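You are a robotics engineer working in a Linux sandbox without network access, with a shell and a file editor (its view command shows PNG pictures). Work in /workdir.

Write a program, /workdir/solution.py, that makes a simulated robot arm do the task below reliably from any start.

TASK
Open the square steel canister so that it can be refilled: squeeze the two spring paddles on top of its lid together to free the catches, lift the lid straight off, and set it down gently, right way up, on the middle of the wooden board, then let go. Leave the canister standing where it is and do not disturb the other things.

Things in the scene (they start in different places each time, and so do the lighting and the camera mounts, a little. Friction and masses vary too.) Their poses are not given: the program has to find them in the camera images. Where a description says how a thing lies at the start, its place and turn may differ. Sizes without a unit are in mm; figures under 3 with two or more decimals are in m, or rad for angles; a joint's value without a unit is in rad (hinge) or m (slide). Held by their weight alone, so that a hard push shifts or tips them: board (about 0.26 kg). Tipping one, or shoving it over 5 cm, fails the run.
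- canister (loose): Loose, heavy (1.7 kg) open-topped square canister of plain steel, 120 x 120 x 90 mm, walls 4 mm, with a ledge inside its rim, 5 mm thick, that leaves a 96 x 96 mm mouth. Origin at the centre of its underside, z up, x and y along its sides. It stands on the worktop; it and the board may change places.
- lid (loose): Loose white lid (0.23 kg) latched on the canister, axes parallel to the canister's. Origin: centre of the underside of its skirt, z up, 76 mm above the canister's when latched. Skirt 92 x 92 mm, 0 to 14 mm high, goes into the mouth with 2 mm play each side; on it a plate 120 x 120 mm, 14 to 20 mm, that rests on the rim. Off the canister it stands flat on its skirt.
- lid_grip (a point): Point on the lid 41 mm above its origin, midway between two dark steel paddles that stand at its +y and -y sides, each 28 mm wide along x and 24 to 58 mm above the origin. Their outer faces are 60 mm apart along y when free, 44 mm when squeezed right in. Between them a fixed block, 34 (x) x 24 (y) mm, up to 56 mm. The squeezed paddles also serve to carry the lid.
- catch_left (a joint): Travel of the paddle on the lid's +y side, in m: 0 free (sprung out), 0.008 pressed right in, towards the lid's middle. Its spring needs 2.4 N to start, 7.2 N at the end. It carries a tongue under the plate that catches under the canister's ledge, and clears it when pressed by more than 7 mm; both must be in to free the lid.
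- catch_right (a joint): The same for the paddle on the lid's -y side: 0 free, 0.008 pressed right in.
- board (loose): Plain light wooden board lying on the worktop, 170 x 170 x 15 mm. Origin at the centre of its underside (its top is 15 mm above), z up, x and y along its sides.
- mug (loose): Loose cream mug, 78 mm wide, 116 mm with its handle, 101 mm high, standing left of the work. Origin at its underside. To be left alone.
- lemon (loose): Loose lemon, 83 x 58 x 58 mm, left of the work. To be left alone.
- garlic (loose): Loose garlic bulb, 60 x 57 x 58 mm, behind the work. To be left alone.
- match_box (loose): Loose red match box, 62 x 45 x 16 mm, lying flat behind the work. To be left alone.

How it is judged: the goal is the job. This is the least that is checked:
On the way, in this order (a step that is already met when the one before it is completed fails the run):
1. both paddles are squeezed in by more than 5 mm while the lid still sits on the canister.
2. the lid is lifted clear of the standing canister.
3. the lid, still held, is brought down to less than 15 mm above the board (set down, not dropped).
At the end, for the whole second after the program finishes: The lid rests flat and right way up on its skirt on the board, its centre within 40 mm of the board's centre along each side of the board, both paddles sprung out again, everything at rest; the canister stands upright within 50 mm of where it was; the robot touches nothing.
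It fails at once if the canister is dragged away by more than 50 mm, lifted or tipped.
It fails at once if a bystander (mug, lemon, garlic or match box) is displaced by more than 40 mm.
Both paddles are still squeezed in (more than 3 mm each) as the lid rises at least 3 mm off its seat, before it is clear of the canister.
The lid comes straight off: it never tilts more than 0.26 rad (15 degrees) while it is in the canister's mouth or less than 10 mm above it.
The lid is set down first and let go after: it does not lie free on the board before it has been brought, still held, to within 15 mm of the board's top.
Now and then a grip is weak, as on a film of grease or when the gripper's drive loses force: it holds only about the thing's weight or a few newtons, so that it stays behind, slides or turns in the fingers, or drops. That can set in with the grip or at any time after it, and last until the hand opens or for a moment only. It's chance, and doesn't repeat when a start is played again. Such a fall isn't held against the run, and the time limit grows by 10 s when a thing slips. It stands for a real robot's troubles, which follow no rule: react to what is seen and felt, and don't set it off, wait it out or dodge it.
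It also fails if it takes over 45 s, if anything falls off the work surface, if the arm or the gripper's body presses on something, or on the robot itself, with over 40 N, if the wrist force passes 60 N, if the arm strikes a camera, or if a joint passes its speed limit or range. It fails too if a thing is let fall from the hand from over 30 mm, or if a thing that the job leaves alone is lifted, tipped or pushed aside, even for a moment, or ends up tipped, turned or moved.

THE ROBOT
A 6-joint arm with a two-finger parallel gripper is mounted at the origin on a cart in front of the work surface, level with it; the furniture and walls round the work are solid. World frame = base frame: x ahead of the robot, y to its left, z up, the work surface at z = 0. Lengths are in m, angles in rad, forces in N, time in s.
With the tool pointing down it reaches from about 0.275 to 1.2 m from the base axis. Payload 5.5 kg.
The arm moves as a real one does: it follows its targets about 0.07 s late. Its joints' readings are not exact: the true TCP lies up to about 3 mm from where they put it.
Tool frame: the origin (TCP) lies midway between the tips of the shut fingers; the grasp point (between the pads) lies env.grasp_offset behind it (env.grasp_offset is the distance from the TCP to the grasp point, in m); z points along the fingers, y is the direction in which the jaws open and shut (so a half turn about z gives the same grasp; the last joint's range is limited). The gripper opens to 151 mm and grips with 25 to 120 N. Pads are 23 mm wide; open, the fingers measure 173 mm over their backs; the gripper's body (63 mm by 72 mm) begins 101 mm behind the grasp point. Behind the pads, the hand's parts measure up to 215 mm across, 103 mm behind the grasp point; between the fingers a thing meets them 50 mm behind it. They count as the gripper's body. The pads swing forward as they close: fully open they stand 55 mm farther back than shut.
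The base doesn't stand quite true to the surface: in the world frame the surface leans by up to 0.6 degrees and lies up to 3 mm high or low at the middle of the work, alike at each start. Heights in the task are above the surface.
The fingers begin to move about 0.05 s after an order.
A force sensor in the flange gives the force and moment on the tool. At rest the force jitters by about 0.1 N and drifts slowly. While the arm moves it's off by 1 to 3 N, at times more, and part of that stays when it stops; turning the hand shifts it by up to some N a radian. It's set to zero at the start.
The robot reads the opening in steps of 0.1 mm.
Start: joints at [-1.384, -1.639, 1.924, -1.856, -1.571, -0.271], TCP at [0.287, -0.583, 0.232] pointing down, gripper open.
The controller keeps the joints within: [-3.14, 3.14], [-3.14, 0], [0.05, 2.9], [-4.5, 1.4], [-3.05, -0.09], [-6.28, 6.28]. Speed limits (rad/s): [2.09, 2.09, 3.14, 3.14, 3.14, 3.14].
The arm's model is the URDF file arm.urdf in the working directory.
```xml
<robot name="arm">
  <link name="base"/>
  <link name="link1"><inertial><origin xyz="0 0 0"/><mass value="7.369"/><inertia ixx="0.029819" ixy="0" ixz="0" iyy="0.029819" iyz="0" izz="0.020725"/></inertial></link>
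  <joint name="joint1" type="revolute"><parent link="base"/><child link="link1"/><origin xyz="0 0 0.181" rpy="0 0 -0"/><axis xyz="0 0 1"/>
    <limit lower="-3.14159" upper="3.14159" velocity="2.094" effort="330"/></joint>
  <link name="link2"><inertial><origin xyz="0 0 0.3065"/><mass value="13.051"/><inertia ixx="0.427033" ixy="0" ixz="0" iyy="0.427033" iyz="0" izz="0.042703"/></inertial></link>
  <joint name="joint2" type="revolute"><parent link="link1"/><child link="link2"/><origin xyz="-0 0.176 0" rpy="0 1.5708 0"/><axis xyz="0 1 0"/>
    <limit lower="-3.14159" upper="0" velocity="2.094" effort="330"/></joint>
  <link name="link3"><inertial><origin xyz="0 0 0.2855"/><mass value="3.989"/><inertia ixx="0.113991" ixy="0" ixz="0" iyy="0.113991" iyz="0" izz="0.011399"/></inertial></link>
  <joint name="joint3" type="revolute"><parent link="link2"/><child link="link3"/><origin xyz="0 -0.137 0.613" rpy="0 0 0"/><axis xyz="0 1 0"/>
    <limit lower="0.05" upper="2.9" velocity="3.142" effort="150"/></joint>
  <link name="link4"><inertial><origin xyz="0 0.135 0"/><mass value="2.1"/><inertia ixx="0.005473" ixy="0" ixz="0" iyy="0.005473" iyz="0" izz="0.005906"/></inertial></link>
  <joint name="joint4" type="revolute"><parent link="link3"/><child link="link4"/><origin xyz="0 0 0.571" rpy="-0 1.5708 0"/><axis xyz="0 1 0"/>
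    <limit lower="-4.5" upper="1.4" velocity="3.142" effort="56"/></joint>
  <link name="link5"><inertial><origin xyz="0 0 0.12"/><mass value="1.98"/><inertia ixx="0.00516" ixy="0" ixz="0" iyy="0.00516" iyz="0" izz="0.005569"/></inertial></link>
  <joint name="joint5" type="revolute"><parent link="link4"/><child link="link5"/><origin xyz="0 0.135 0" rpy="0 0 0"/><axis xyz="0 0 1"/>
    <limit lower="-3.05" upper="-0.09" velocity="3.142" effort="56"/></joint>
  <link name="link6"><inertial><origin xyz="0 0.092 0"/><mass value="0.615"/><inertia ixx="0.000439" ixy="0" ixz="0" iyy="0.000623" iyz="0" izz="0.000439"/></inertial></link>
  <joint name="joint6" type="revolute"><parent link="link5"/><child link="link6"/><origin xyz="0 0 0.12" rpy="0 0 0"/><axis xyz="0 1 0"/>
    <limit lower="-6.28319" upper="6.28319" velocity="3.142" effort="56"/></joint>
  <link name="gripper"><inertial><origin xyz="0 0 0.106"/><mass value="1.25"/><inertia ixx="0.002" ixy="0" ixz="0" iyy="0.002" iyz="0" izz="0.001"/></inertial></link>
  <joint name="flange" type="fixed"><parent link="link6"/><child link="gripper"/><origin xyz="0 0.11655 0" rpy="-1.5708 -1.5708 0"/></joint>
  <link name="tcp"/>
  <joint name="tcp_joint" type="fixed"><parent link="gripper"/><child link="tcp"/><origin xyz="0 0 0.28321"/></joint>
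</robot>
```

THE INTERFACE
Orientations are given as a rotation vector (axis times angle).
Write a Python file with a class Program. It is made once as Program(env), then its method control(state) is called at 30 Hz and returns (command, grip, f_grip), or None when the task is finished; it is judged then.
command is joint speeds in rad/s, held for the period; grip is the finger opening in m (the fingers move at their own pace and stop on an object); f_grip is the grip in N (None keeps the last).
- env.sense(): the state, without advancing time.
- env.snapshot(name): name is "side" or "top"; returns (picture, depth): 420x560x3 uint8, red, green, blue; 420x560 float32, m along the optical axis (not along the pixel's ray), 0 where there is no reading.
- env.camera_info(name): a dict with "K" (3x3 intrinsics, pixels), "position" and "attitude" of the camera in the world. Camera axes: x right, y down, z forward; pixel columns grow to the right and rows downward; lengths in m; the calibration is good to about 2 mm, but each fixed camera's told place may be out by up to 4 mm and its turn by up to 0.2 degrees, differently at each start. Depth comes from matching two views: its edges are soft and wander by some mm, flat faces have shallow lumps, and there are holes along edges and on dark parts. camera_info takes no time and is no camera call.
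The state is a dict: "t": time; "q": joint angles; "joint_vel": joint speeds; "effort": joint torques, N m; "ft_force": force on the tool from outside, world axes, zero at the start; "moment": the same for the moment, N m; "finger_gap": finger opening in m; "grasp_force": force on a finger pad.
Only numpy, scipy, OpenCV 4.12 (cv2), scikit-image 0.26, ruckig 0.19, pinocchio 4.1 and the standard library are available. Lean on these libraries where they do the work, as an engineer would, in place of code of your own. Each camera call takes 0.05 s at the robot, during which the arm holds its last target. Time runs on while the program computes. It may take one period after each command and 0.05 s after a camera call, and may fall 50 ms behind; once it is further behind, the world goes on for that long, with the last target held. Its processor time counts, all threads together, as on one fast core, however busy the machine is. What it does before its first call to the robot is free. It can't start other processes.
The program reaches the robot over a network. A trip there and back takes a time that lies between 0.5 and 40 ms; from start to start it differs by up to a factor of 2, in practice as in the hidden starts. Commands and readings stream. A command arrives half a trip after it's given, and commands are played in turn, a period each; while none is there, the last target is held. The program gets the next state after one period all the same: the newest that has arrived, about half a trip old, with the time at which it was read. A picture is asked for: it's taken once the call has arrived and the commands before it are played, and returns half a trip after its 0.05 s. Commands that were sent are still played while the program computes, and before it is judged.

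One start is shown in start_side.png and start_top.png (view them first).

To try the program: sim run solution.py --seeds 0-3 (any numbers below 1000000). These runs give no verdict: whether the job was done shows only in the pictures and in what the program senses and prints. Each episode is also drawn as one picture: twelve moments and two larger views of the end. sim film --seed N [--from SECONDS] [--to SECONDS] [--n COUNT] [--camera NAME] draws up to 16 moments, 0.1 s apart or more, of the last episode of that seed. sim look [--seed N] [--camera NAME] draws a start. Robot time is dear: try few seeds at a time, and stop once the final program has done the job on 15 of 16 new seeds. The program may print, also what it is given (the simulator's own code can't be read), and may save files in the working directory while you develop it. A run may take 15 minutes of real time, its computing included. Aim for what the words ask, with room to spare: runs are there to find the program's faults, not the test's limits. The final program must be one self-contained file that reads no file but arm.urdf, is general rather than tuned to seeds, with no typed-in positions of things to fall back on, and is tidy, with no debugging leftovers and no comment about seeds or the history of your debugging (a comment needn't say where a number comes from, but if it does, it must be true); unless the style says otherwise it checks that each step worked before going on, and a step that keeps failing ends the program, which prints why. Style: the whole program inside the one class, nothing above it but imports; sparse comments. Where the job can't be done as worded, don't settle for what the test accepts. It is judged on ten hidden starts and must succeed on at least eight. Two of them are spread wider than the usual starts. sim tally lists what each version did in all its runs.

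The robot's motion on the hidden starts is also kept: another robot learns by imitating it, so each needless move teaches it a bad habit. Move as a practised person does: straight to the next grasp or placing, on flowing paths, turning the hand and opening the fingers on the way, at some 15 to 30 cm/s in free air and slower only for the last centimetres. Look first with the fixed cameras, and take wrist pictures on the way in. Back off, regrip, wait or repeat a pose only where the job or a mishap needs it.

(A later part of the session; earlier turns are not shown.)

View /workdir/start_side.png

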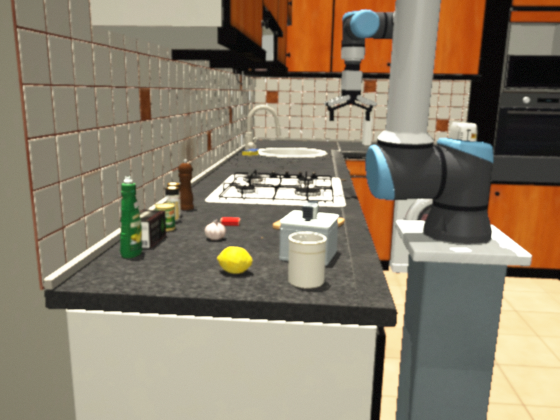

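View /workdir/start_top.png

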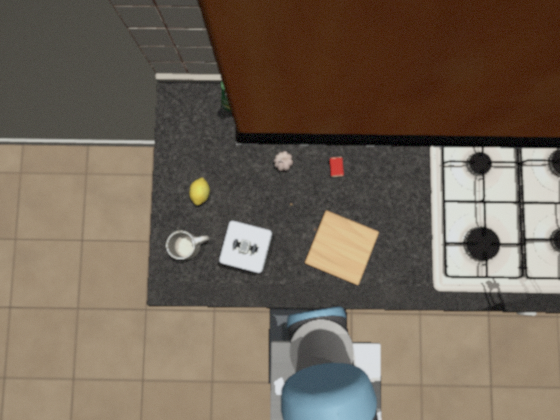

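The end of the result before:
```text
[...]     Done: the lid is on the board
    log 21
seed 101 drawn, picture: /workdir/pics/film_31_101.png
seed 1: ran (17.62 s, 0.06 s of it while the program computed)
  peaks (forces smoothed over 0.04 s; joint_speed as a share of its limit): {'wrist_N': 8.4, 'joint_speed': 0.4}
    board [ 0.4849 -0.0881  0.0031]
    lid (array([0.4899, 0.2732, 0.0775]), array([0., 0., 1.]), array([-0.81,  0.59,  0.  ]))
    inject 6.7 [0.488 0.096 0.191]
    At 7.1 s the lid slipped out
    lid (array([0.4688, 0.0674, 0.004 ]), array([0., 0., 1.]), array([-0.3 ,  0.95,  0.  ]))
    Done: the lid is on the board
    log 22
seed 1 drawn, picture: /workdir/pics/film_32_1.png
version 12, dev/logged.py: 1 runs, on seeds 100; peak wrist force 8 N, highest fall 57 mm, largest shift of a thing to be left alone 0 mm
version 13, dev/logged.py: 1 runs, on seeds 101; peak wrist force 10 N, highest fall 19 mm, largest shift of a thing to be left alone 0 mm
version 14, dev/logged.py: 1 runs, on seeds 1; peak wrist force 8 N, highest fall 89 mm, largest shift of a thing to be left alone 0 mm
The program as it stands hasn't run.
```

```bash
cd /workdir; sed -i 's/above the lid.s origin; keeps/above the lid'"'"'s origin; keeps/' solution.py; cat solution.py; sim run solution.py --seeds 2000-2007 | grep -v "printed"
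```

```text
from types import SimpleNamespace

import cv2
import numpy as np
import pinocchio as pin
from scipy import ndimage, optimize
from scipy.spatial import cKDTree
from scipy.spatial.transform import Rotation


class Program:
    """Squeezes the lid's paddles, lifts the lid off the canister and sets it on the board."""

    DT = 1 / 30
    UP = np.array([0.0, 0.0, 1.0])

    PLATE_SIDE, PLATE_TOP, BLOCK_RISE = 0.120, 0.020, 0.036
    BOARD_SIDE, BOARD_TOP, CANISTER_TOP = 0.170, 0.015, 0.090
    FREE_GAP, SQUEEZED_GAP = 0.060, 0.044
    WORKTOP_OFFSET = 0.003

    PAD_HEIGHT = 0.048  # above the lid's origin; keeps the fingertips off the plate
    OPEN_GAP, SHUT_GAP, GRIP_FORCE = 0.086, 0.030, 27.0
    FINGER_LINK = 0.080
    WRIST_LENGTH, WRIST_ROOM = 0.382, 0.068
    TRAVEL_HEIGHT = 0.20
    CRUISE, ACCEL, CORNER_ACCEL, TURN_RATE, CREEP = 0.28, 0.6, 0.9, 0.9, 0.010
    JOINT_SPEED = 0.8 * np.array([2.09, 2.09, 3.14, 3.14, 3.14, 3.14])
    ATTEMPTS = 5
    NOT_IN, NOT_FREE, SLIPPED = "the paddles did not go in", "the lid did not come free", "the lid slipped out"

    def __init__(self, env):
        self.env = env
        self.model = pin.buildModelFromUrdf("arm.urdf")
        self.data = self.model.createData()
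        self.tcp = self.model.getFrameId("tcp")
        self.state = env.sense()
        self.q = np.array(self.state["q"])
        self.grip = self.state["finger_gap"]
        self.pos, self.rot = self.hand_pose(self.q)
        self.home = self.pos.copy()
        self.height_fix = {"top": 0.0, "side": 0.0}
        self.steps = self.job()

    def control(self, state):
        self.state = state
        return next(self.steps, None)

    # ---- the job: each step yields commands and returns what went wrong, or None

    def job(self):
        top = self.view("top")
        self.survey(top, self.view("side"))
        board, lid = self.find_board(top), self.find_lid(top)
        if board is None or lid is None:
            print("Stopped: cannot find the", "board" if board is None else "lid")
            return
        self.canister = lid.pos.copy()
        trouble = None
        for _ in range(self.ATTEMPTS):
            if trouble in (self.NOT_IN, self.NOT_FREE):
                yield from self.pause(0.2)
                trouble = None
            else:
                if trouble:
                    lid = yield from self.look_again()
                if lid is None:
                    print("Stopped: the lid is not lying right way up anywhere in sight")
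                    return
                at_lid, at_board = self.choose_grasp(lid, board)
                trouble = yield from self.reach(lid, at_lid)
            trouble = trouble or (yield from self.squeeze())
            trouble = trouble or (yield from self.carry(board, at_board))
            yield from self.let_go()
            trouble = trouble or (yield from self.withdraw(board))
            if not trouble:
                print("Done: the lid is on the board")
                return
            print(f"At {self.state['t']:.1f} s {trouble}")
        print(f"Stopped after {self.ATTEMPTS} attempts: {trouble}")

    def reach(self, lid, rot):
        goal = lid.pos + self.PAD_HEIGHT * lid.normal
        above = goal + 0.09 * lid.normal
        before = 0.16
        if above[2] < self.TRAVEL_HEIGHT - 0.02:
            above[2], before = self.TRAVEL_HEIGHT, 0.06
        self.grip = self.OPEN_GAP
        path = self.route([self.pos, above, goal], [(before, above[2] - goal[2] - 0.035)])
        bias = self.force()
        for _, left in self.follow(path, rot, steady=(0.0, 0.05), ending=[(0.012, 0.05)]):
            if left > 0.035:
                bias = self.force()
            elif (self.force() - bias) @ lid.normal > 10:
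                self.pos = self.measured()
                return "the fingers met something on the way down"
            yield self.command()
        yield from self.pause(0.07)

    def squeeze(self):
        """Closes on the paddles, giving way sideways so that both go in alike and the canister stays put."""
        jaw = self.rot[:, 1]
        self.bias, firm, shut = self.force(), 0, 0
        while shut < 12:
            gap = self.state["finger_gap"]
            if gap > self.OPEN_GAP - 0.006:
                self.bias += 0.5 * (self.force() - self.bias)
            push = (self.force() - self.bias) @ jaw
            if gap > self.SQUEEZED_GAP + 0.002 and self.grip > self.SQUEEZED_GAP - 0.002:
                self.pos = self.pos + jaw * np.clip(0.005 * push, -0.025, 0.025) * self.DT
            pace = 0.03 if abs(push) > 2 and self.grip > self.SQUEEZED_GAP else 0.06
            self.grip = max(self.grip - pace * self.DT, self.SHUT_GAP)
            shut += self.grip == self.SHUT_GAP
            firm = firm + 1 if self.squeezed() and self.state["grasp_force"] > 0.6 * self.GRIP_FORCE else 0
            if firm == 3:
                self.grip = self.SHUT_GAP
                return None
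            if self.empty():
                return "the fingers closed on nothing"
            yield self.command()
        return self.NOT_IN

    def carry(self, board, rot):
        start = self.pos.copy()
        goal = board.pos + (self.BOARD_TOP + self.PAD_HEIGHT) * self.UP
        line = np.linspace(start, goal, 20)
        passes_canister = np.linalg.norm((line - self.canister)[:, :2], axis=1).min() < 0.18
        clear = self.CANISTER_TOP if passes_canister else self.BOARD_TOP
        height = max(board.pos[2] + clear + self.PAD_HEIGHT + 0.05, start[2] + 0.05)
        corners = [(min(height - start[2] - 0.035, 0.03), 0.06), (0.09, height - goal[2] - 0.035)]
        path = self.route([start, np.r_[start[:2], height], np.r_[goal[:2], height], goal], corners)
        recent, last = [], start
        for done, left in self.follow(path, rot, steady=(0.04, 0.035), opening=[(0.005, 0.03)],
                                      ending=[(0.027, 0.03), (0.003, self.CREEP)], stop=False):
            if self.lost():
                yield from self.brake(self.pos - last)
                return self.SLIPPED
            lift = self.force()[2]
            if done < 0.04 and (lift < self.bias[2] - 10 or (done < 0.008 and not self.squeezed())):
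                self.pos = self.measured()
                yield from self.travel([start])
                return self.NOT_FREE
            if left < 0.035 and lift > np.median(recent[-12:]) + 5:
                self.pos = self.measured()
                break
            recent.append(lift)
            last = self.pos
            yield self.command()
        return (yield from self.touch_down(np.median(recent[-12:]), goal[2]))

    def touch_down(self, hanging, expected):
        """Creeps down until the board takes the lid's weight; a lid that touches early is pressed flat."""
        felt = 0
        while felt < 2:
            if self.lost():
                return self.SLIPPED
            if self.pos[2] < expected - 0.018:
                return "the board was not felt"
            needed = 10 if self.pos[2] > expected + 0.005 else 3
            felt = felt + 1 if self.force()[2] > hanging + needed else 0
            if not felt:
                self.pos = self.pos - self.CREEP * self.DT * self.UP
            yield self.command()

    def let_go(self):
        self.grip = max(self.grip, self.state["finger_gap"], self.SQUEEZED_GAP - 0.002)
        for _ in range(45):
            pace = 0.07 if self.grip < self.FREE_GAP else 0.16
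            self.grip = min(self.grip + pace * self.DT, self.OPEN_GAP)
            if self.grip == self.OPEN_GAP and self.state["finger_gap"] > self.FREE_GAP + 0.008:
                return
            yield self.command()

    def withdraw(self, board):
        yield from self.travel([self.pos + 0.06 * self.UP])
        yield from self.pause(0.1)
        if not self.board_covered(board):
            return "the lid is not seen on the board"

    def look_again(self):
        """Moves the arm out of the top camera's way, farther if need be, and finds the lid."""
        for distance in (0.28, 0.4):
            above = np.r_[self.pos[:2], max(self.pos[2], self.TRAVEL_HEIGHT)]
            away = np.r_[self.home[:2], above[2]] - above
            aside = above + away * min(1.0, distance / (np.linalg.norm(away) + 1e-9))
            yield from self.travel([above, aside], [(0.03, 0.08)])
            lid = self.find_lid(self.view("top"))
            if lid is not None:
                return lid

    def choose_grasp(self, lid, board):
        """Hand attitudes at the lid and at the board: upright, unless the wrist needs room before the cupboards."""
        grasps = [lid.rot @ np.diag(d) for d in ([1, -1, -1], [-1, 1, -1])]
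        upright = max(grasps, key=lambda r: r[:, 1] @ self.rot[:, 1])
        level = Rotation.align_vectors([self.UP], [lid.normal])[0].as_matrix()
        lean, turn = np.radians(np.mgrid[-36:37:3, -90:91:10]).reshape(2, -1)
        at_lid = upright @ Rotation.from_rotvec(np.outer(lean, [0, 1, 0])).as_matrix()
        at_board = Rotation.from_rotvec(np.outer(turn, self.UP)).as_matrix() @ level @ at_lid
        cost = np.abs(lean) + 0.15 * np.abs(turn)
        for place, rot in ((lid.pos, at_lid), (board.pos, at_board)):
            wrist = np.r_[place[:2], self.TRAVEL_HEIGHT] - self.WRIST_LENGTH * rot[:, :, 2]
            short = self.overhang - wrist[:, [0, 2]]
            room = np.hypot(*np.maximum(short, 0).T) + np.minimum(short.max(axis=1), 0)
            cost += 80 * np.maximum(self.WRIST_ROOM - room, 0)
        best = np.argmin(cost)
        return at_lid[best], at_board[best]

    # ---- feeling

    def force(self):
        return np.array(self.state["ft_force"])

    def squeezed(self):
        return not self.empty() and self.state["finger_gap"] < self.SQUEEZED_GAP + 0.001

    def empty(self):
        return self.state["finger_gap"] < self.SHUT_GAP + 0.005

    def lost(self):
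        return self.empty() or self.state["grasp_force"] < 0.3

    def measured(self):
        return self.hand_pose(np.array(self.state["q"]))[0]

    # ---- moving: self.pos and self.rot are the target pose of the point between the pads

    def pad_offset(self):
        """Distance from the TCP back to the pads, which swing forward while they press the paddles in."""
        half = np.clip(self.grip, self.SQUEEZED_GAP - 0.003, self.FREE_GAP) / 2
        return self.env.grasp_offset + self.FINGER_LINK - np.sqrt(self.FINGER_LINK**2 - half**2)

    def hand_pose(self, q):
        pin.framesForwardKinematics(self.model, self.data, q)
        frame = self.data.oMf[self.tcp]
        return frame.translation - self.pad_offset() * frame.rotation[:, 2], frame.rotation.copy()

    def command(self):
        q = self.q.copy()
        tcp = self.pos + self.pad_offset() * self.rot[:, 2]
        for _ in range(3):
            jac = pin.computeFrameJacobian(self.model, self.data, q, self.tcp, pin.LOCAL_WORLD_ALIGNED)
            frame = pin.updateFramePlacement(self.model, self.data, self.tcp)
            error = np.r_[tcp - frame.translation, pin.log3(self.rot @ frame.rotation.T)]
            q += np.linalg.solve(jac.T @ jac + 1e-6 * np.eye(6), jac.T @ error)
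        speed = (q - self.q) / self.DT
        speed /= max(1.0, np.max(np.abs(speed) / self.JOINT_SPEED))
        self.q = self.q + speed * self.DT
        return speed, self.grip, self.GRIP_FORCE

    def pause(self, seconds):
        for _ in range(round(seconds / self.DT)):
            yield self.command()

    def brake(self, step):
        """Opens the empty hand and runs out the last step, but no lower than the hand is now."""
        self.grip = self.OPEN_GAP
        shares = np.linspace(0.85, 0.0, 7)
        step[2] = max(step[2], (self.measured()[2] - self.pos[2]) / shares.sum(), 0.0)
        for share in shares:
            self.pos = self.pos + share * step
            yield self.command()

    def travel(self, points, corners=()):
        for _ in self.follow(self.route([self.pos, *points], corners), self.rot):
            yield self.command()

    @staticmethod
    def route(points, corners):
        """Straight lines through the points, each corner rounded over the lengths (before, after)."""
        path = [points[0]]
        u = np.linspace(0, 1, 200)[:, None]
        for i, (before, after) in enumerate(corners, 1):
            corner = points[i]
            back, ahead = path[-1] - corner, points[i + 1] - corner
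            share = 1.0 if i == len(corners) else 0.5
            a = corner + back * min(1.0, before / (np.linalg.norm(back) + 1e-9))
            b = corner + ahead * min(share, after / (np.linalg.norm(ahead) + 1e-9))
            path.extend((1 - u) ** 2 * a + 2 * u * (1 - u) * corner + u**2 * b)
        return np.array([*path, points[-1]])

    def follow(self, path, rot, steady=(0.0, 0.0), opening=(), ending=(), stop=True):
        """Steps the target along the path while turning it to rot, yielding the lengths done and left.

        steady is the length at each end without turning; opening and ending list (length, speed limit).
        """
        knots = np.r_[0, np.cumsum(np.linalg.norm(np.diff(path, axis=0), axis=1))]
        length = knots[-1]
        if length < 1e-4:
            return
        s, ds = np.linspace(0, length, int(length / 0.001) + 5, retstep=True)
        points = np.stack([np.interp(s, knots, axis) for axis in path.T], axis=1)
        bend = np.linalg.norm(np.gradient(np.gradient(points, ds, axis=0), ds, axis=0), axis=1)
        first, twist = self.rot, pin.log3(rot @ self.rot.T)
        span = max(length - sum(steady), 0.01)

        limit = np.minimum(self.CRUISE, np.sqrt(self.CORNER_ACCEL / (bend + 1e-9)))
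        zones = [(s <= reach, speed) for reach, speed in opening] + [(s >= length - reach, speed) for reach, speed in ending]
        zones.append(((s > steady[0]) & (s < steady[0] + span), self.TURN_RATE * span / (np.linalg.norm(twist) + 1e-9)))
        for zone, speed in zones:
            limit[zone] = np.minimum(limit[zone], speed)
        limit[0], limit[-1] = 0.0, 0.0 if stop else limit[-1]
        gain = 2 * self.ACCEL * s
        speed = np.sqrt(np.minimum(np.minimum.accumulate(limit**2 - gain) + gain,
                                   np.minimum.accumulate((limit**2 + gain)[::-1])[::-1] - gain).clip(0))
        times = np.r_[0, np.cumsum(2 * ds / (speed[1:] + speed[:-1]))]
        ticks = np.arange(-self.DT, times[-1] + (3 * self.DT if stop else 0), self.DT)
        for done in ndimage.uniform_filter1d(np.interp(ticks, times, s), 5, mode="nearest"):
            u = np.clip((done - steady[0]) / span, 0, 1)
            self.pos = np.array([np.interp(done, s, axis) for axis in points.T])
            self.rot = pin.exp3(twist * u * u * (3 - 2 * u)) @ first
            yield done, length - done

    # ---- seeing

    def view(self, name):
        picture, depth = self.env.snapshot(name)
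        info = self.env.camera_info(name)
        rot = Rotation.from_rotvec(info["attitude"]).as_matrix()
        pos = info["position"] + self.height_fix[name] * self.UP
        row, col = np.nonzero(depth > 0)
        rays = np.c_[col, row, np.ones(len(row))] @ (rot @ np.linalg.inv(info["K"])).T
        points = pos + rays * depth[row, col, None]
        near = (points[:, 0] > 0.26) & (points[:, 0] < 0.85) & (np.abs(points[:, 1]) < 0.6) & (points[:, 2] > -0.03)
        return SimpleNamespace(
            name=name, picture=picture.astype(np.float32), pos=pos, projection=info["K"] @ rot.T,
            points=points[near], colours=picture[row[near], col[near]].astype(np.float32))

    @staticmethod
    def fit_plane(points, bands):
        """Coefficients of z = a x + b y + c, refitted to the points within each band in turn."""
        terms = np.c_[points[:, :2], np.ones(len(points))]
        plane = np.array([0, 0, np.median(points[:, 2])])
        for band in bands:
            near = np.abs(points[:, 2] - terms @ plane) < band
            if near.sum() > 10:
                plane = np.linalg.lstsq(terms[near], points[near, 2], rcond=None)[0]
        return plane

    def survey(self, top, side):
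        """Measures the worktop's plane, levels both cameras on it, and finds the cupboards' lower front edge (x, z)."""
        patches = [v.points[(v.colours.max(axis=1) < 120) & (np.abs(v.points[:, 2]) < 0.025)] for v in (top, side)]
        planes = np.array([self.fit_plane(patch, (0.012, 0.008, 0.008)) for patch in patches])
        levels = planes @ np.r_[patches[0][:, :2].mean(axis=0), 1]
        level = np.clip(levels.mean(), -self.WORKTOP_OFFSET, self.WORKTOP_OFFSET)
        for view, fix in zip((top, side), level - levels):
            self.height_fix[view.name] = fix
            view.pos[2] += fix
            view.points[:, 2] += fix
        self.worktop = planes[0] + self.height_fix["top"] * self.UP
        points = np.vstack([top.points, side.points])
        high = points[(points[:, 0] > 0.5) & (points[:, 2] > 0.4) & (points[:, 2] < 0.7) & (np.abs(points[:, 1]) < 0.4)]
        self.overhang = np.percentile(high[:, [0, 2]], 2, axis=0) if len(high) > 100 else np.array([9.0, 9.0])

    def floor(self, points):
        return points[..., :2] @ self.worktop[:2] + self.worktop[2]

    def fit_square(self, view, shade, centre, normal, side):
        """Centre and axes of the bright square of the given side that lies near centre, in the given plane."""
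        base = Rotation.align_vectors([normal], [self.UP])[0].as_matrix()
        run = np.linspace(-0.42, 0.42, 14) * side
        edges = [np.outer(run, [-y, x]) + np.outer(np.full(14, side / 2 + d), [x, y])
                 for d in (-0.003, 0.003) for x, y in ((1, 0), (0, 1), (-1, 0), (0, -1))]
        probes = np.vstack(edges) @ [1, 1j]

        def contrast(poses):
            flat = (poses[:, 0] + 1j * poses[:, 1])[:, None] + np.exp(1j * poses[:, 2:] / side) * probes
            points = centre + flat.real[..., None] * base[:, 0] + flat.imag[..., None] * base[:, 1]
            pixels = ((points - view.pos) @ view.projection.T).astype(np.float32)
            seen = cv2.remap(shade, pixels[..., 0] / pixels[..., 2], pixels[..., 1] / pixels[..., 2], cv2.INTER_LINEAR)
            inside, outside = np.split(seen, 2, axis=1)
            return (inside - outside).mean(axis=1)

        shifts = np.arange(-0.012, 0.013, 0.004)
        grid = np.stack(np.meshgrid(shifts, shifts, side * np.radians(np.arange(0, 90, 5))), -1).reshape(-1, 3)
        pose = grid[np.argmax(contrast(grid))]
        simplex = pose + 0.003 * np.vstack([np.zeros(3), np.eye(3)])
        pose = optimize.minimize(lambda p: -contrast(p[None])[0], pose, method="Nelder-Mead",
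                                 options={"initial_simplex": simplex, "xatol": 1e-4, "fatol": 0.1}).x
        return centre + base[:, :2] @ pose[:2], base @ pin.exp3(self.UP * pose[2] / side)

    def find_board(self, view):
        red, _, blue = view.colours.T
        rise = view.points[:, 2] - self.floor(view.points)
        wood = view.points[(np.abs(rise - self.BOARD_TOP - 0.003) < 0.012) & (red > 1.15 * blue + 10)][::2]
        if len(wood) < 300:
            return None
        centre = np.median(wood, axis=0)
        for _ in range(4):
            near = np.linalg.norm(wood[:, :2] - centre[:2], axis=1) < 0.75 * self.BOARD_SIDE
            if near.sum() < 300:
                return None
            centre = wood[near].mean(axis=0)
        shade = view.picture[..., 0] - view.picture[..., 2]
        centre, rot = self.fit_square(view, shade, centre, self.UP, self.BOARD_SIDE)
        return SimpleNamespace(pos=np.r_[centre[:2], self.floor(centre)], rot=rot)

    def board_covered(self, board):
        """False if the cameras see bare board where the lid should stand."""
        points = np.vstack([self.view(name).points for name in ("top", "side")])
        rise = points[np.linalg.norm((points - board.pos)[:, :2], axis=1) < 0.05, 2] - board.pos[2] - self.BOARD_TOP
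        bare, plate = (np.sum(np.abs(rise - level) < 0.007) for level in (0.0, self.PLATE_TOP))
        return bare < max(plate, 60)

    def find_lid(self, view):
        """The lid is a flat white ring of plate with the block standing in its middle."""
        keep = view.points[:, 2] - self.floor(view.points)
        keep = (keep > 0.008) & (keep < 0.2)
        points, colours = view.points[keep], view.colours[keep]
        white = (colours.min(axis=1) > 70) & (colours.min(axis=1) > 0.78 * colours.max(axis=1))
        tree = cKDTree(points[:, :2])

        cell = 0.005
        index = ((points[:, :2] - points[:, :2].min(axis=0)) / cell).astype(int)
        count, total = np.zeros((2, *(index.max(axis=0) + 1)))
        np.add.at(count, tuple(index.T), 1)
        np.add.at(total, tuple(index.T), points[:, 2])
        relief = ndimage.gaussian_filter(total, 1.5) / (ndimage.gaussian_filter(count, 1.5) + 0.3)
        peaks = np.argwhere((relief == ndimage.maximum_filter(relief, 5)) & (relief > 0.035))

        best, best_score = None, 0.7
        for peak in points[:, :2].min(axis=0) + (peaks + 0.5) * cell:
            around = np.array(tree.query_ball_point(peak, 0.09), int)
            centre, normal = np.r_[peak, 0.0], self.UP
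            for _ in range(3):
                offset = points[around] - centre
                radius = np.linalg.norm(offset - np.outer(offset @ normal, normal), axis=1)
                ring = around[(radius > 0.038) & (radius < 0.054)]
                if white[ring].sum() < 150:
                    break
                plane = self.fit_plane(points[ring[white[ring]]], (0.04, 0.015, 0.008, 0.008))
                normal = np.r_[-plane[:2], 1] / np.hypot(np.hypot(*plane[:2]), 1)
                rise = (points[:, 2] - points[:, :2] @ plane[:2] - plane[2]) * normal[2]
                raised = around[(radius < 0.042) & (np.abs(rise[around] - self.BLOCK_RISE + 0.006) < 0.015)]
                if len(raised) < 40:
                    break
                centre = (points[raised] - np.outer(rise[raised], normal)).mean(axis=0)
            else:
                score = np.sum(white[ring] & (np.abs(rise[ring]) < 0.008)) / max(len(ring), 450)
                core = around[radius < 0.010]
                block = len(core) > 10 and abs(np.median(rise[core]) - self.BLOCK_RISE) < 0.01
                narrow, wide = np.sqrt(np.linalg.eigvalsh(np.cov(points[raised, :2].T)))
                if score > best_score and block and wide > 1.25 * narrow and normal[2] > 0.7:
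                    best, best_score = (centre, normal, points[raised]), score
        if best is None:
            return None
        centre, normal, raised = best
        if np.arccos(normal[2]) < 0.08:
            normal = self.UP
        centre, rot = self.fit_square(view, view.picture.min(axis=2), centre, normal, self.PLATE_SIDE)
        spread = ((raised - centre) @ rot[:, :2]).std(axis=0)
        if spread[0] > spread[1]:
            rot = rot @ pin.exp3(self.UP * np.pi / 2)
        return SimpleNamespace(pos=centre - self.PLATE_TOP * normal, rot=rot, normal=normal)
seed 2000: ran (11.37 s, 0.09 s of it while the program computed)
  peaks (forces smoothed over 0.04 s; joint_speed as a share of its limit): {'wrist_N': 7.95, 'joint_speed': 0.39}
    Done: the lid is on the board
seed 2001: ran (11.0 s, 0.05 s of it while the program computed)
  peaks (forces smoothed over 0.04 s; joint_speed as a share of its limit): {'wrist_N': 7.53, 'joint_speed': 0.4}
    Done: the lid is on the board
seed 2002: ran (10.48 s, 0.06 s of it while the program computed)
  peaks (forces smoothed over 0.04 s; joint_speed as a share of its limit): {'wrist_N': 13.88, 'joint_speed': 0.35}
    Done: the lid is on the board
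seed 2003: ran (11.32 s, 0.1 s of it while the program computed)
  peaks (forces smoothed over 0.04 s; joint_speed as a share of its limit): {'wrist_N': 10.83, 'joint_speed': 0.36}
    Done: the lid is on the board
seed 2004: ran (11.21 s, 0.12 s of it while the program computed)
  peaks (forces smoothed over 0.04 s; joint_speed as a share of its limit): {'wrist_N': 13.84, 'joint_speed': 0.34}
    Done: the lid is on the board
seed 2005: ran (10.01 s, 0.07 s of it while the program computed)
  peaks (forces smoothed over 0.04 s; joint_speed as a share of its limit): {'wrist_N': 11.66, 'joint_speed': 0.32}
    Done: the lid is on the board
seed 2006: ran (10.35 s, 0.07 s of it while the program computed)
  peaks (forces smoothed over 0.04 s; joint_speed as a share of its limit): {'wrist_N': 8.2, 'joint_speed': 0.29}
    Done: the lid is on the board
seed 2007: ran (10.87 s, 0.07 s of it while the program computed)
  peaks (forces smoothed over 0.04 s; joint_speed as a share of its limit): {'wrist_N': 12.23, 'joint_speed': 0.4}
    Done: the lid is on the board
seed 2000 drawn, picture: /workdir/pics/film_40_2000.png
seed 2001 drawn, picture: /workdir/pics/film_40_2001.png
seed 2002 drawn, picture: /workdir/pics/film_40_2002.png
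seed 2003 drawn, picture: /workdir/pics/film_40_2003.png
seed 2004 drawn, picture: /workdir/pics/film_40_2004.png
seed 2005 drawn, picture: /workdir/pics/film_40_2005.png
seed 2006 drawn, picture: /workdir/pics/film_40_2006.png
seed 2007 drawn, picture: /workdir/pics/film_40_2007.png
8 run
```

```bash
cd /workdir; sim run solution.py --seeds 2008-2015 | grep -v "printed\|drawn"; sim tally | tail -2; python3 - <<'E'
import cv2,glob,numpy as np
T=[]
for s in range(2000,2016):
    a=cv2.imread(glob.glob(f'pics/film_*_{s}.png')[0]);t=np.vstack([a[790:1010,150:500],a[830:1020,750:1100]]).copy();cv2.putText(t,str(s),(5,20),0,.6,(0,255,255),2);T.append(t)
T+=[T[0]*0]*2
cv2.imwrite('dev/a.png',np.vstack([np.hstack(T[i:i+6]) for i in (0,6,12)]))
E
```

View /workdir/dev/a.png

```text
seed 2008: ran (11.45 s, 0.07 s of it while the program computed)
  peaks (forces smoothed over 0.04 s; joint_speed as a share of its limit): {'wrist_N': 14.14, 'joint_speed': 0.33}
    Done: the lid is on the board
seed 2009: ran (9.84 s, 0.05 s of it while the program computed)
  peaks (forces smoothed over 0.04 s; joint_speed as a share of its limit): {'wrist_N': 14.09, 'joint_speed': 0.3}
    Done: the lid is on the board
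seed 2010: ran (9.72 s, 0.07 s of it while the program computed)
  peaks (forces smoothed over 0.04 s; joint_speed as a share of its limit): {'wrist_N': 13.98, 'joint_speed': 0.27}
    Done: the lid is on the board
seed 2011: ran (11.45 s, 0.06 s of it while the program computed)
  peaks (forces smoothed over 0.04 s; joint_speed as a share of its limit): {'wrist_N': 12.76, 'joint_speed': 0.34}
    Done: the lid is on the board
seed 2012: ran (9.97 s, 0.05 s of it while the program computed)
  peaks (forces smoothed over 0.04 s; joint_speed as a share of its limit): {'wrist_N': 11.94, 'joint_speed': 0.33}
    Done: the lid is on the board
seed 2013: ran (11.97 s, 0.05 s of it while the program computed)
  peaks (forces smoothed over 0.04 s; joint_speed as a share of its limit): {'wrist_N': 16.28, 'joint_speed': 0.35}
    Done: the lid is on the board
seed 2014: ran (10.26 s)
  peaks (forces smoothed over 0.04 s; joint_speed as a share of its limit): {'wrist_N': 8.43, 'joint_speed': 0.3}
    Done: the lid is on the board
seed 2015: ran (10.81 s)
  peaks (forces smoothed over 0.04 s; joint_speed as a share of its limit): {'wrist_N': 10.38, 'joint_speed': 0.31}
    Done: the lid is on the board
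8 run
version 14, dev/logged.py: 1 runs, on seeds 1; peak wrist force 8 N, highest fall 89 mm, largest shift of a thing to be left alone 0 mm
version 15, solution.py as it stands: 16 runs, on seeds 2000-2015; peak wrist force 16 N, highest fall 0 mm, largest shift of a thing to be left alone 1 mm
```

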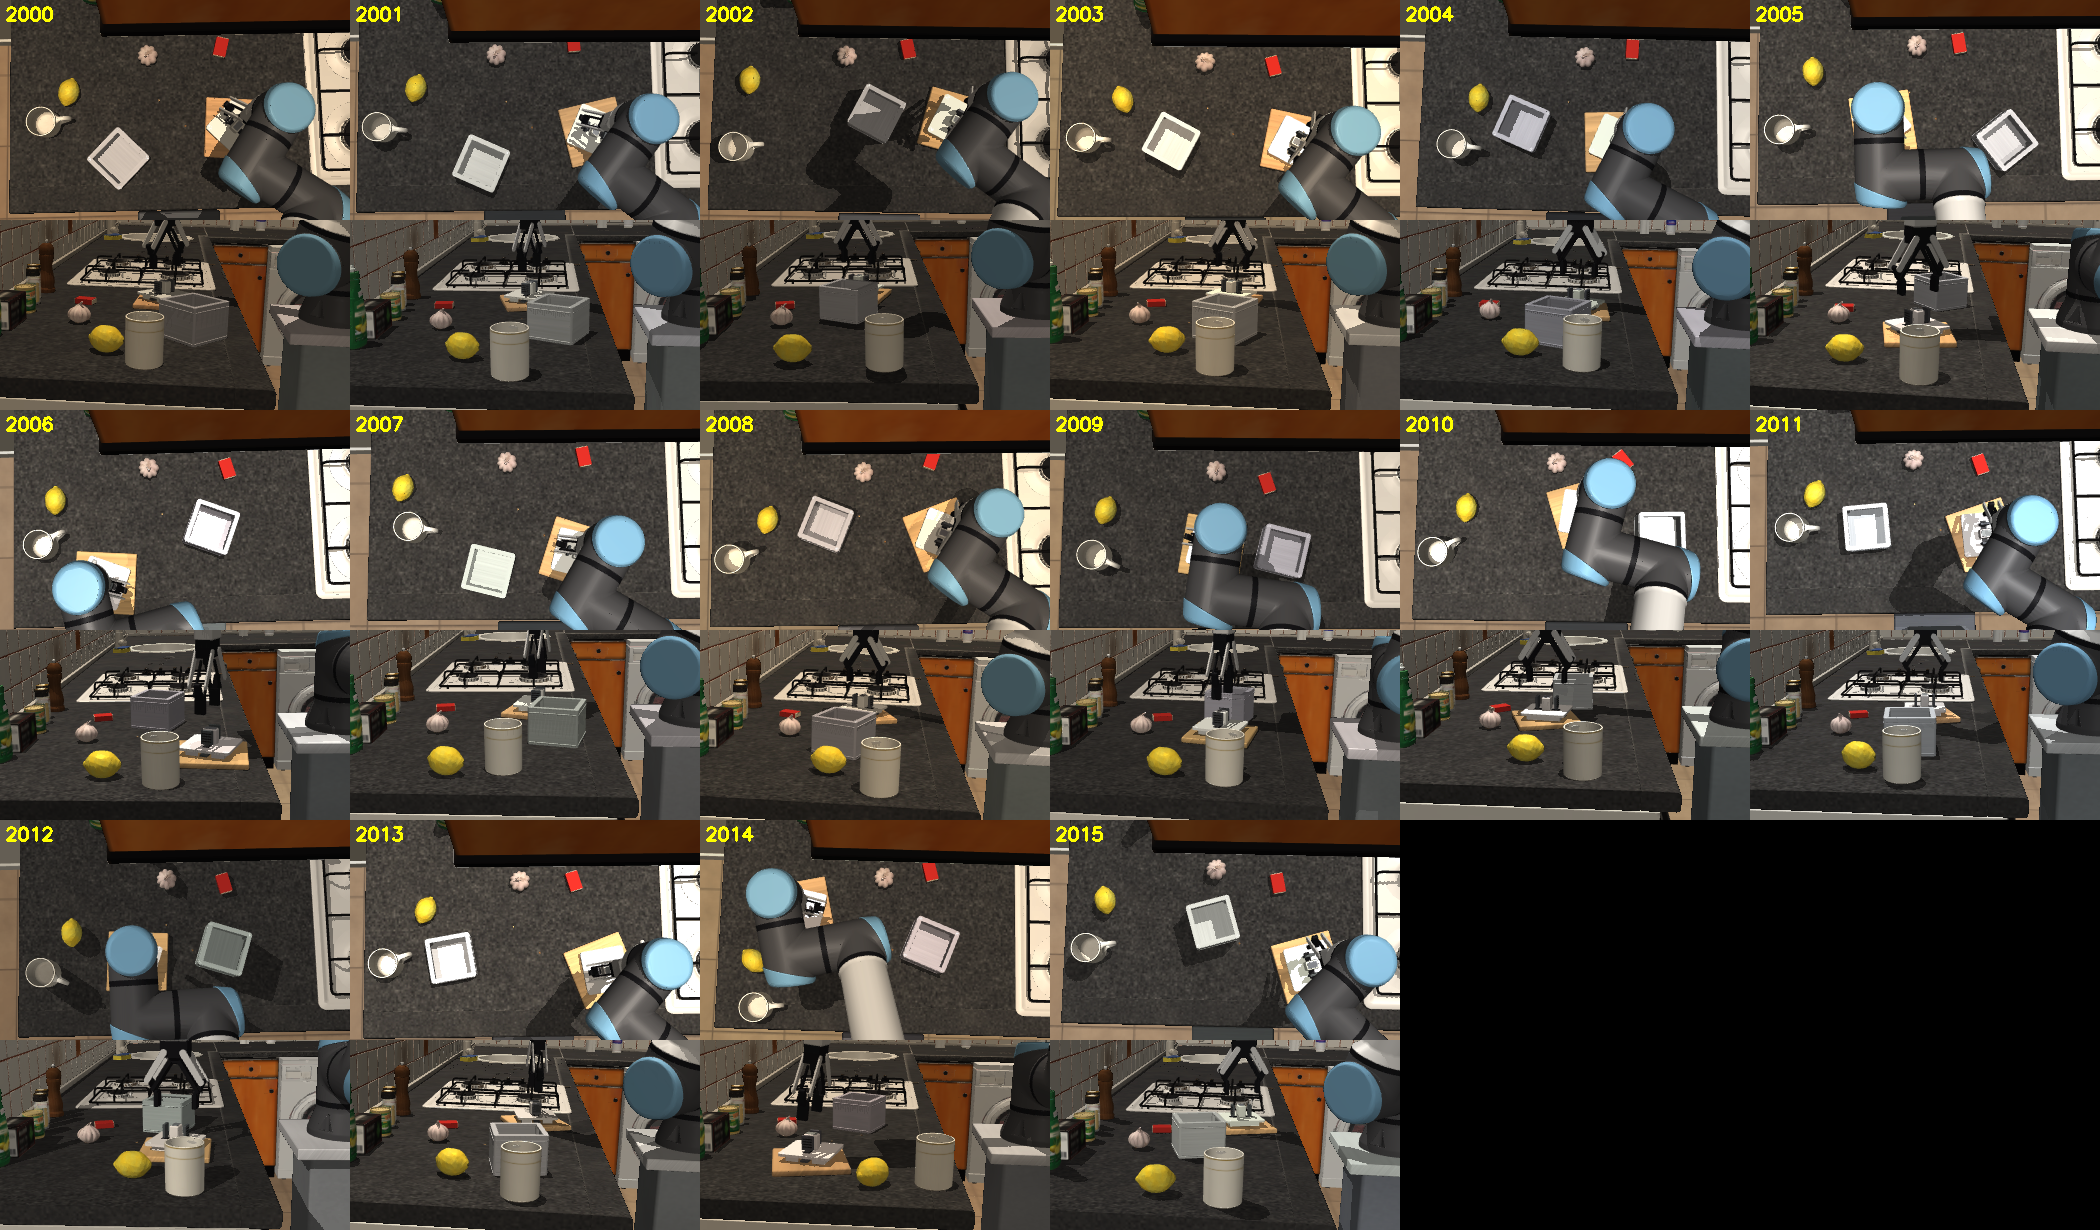

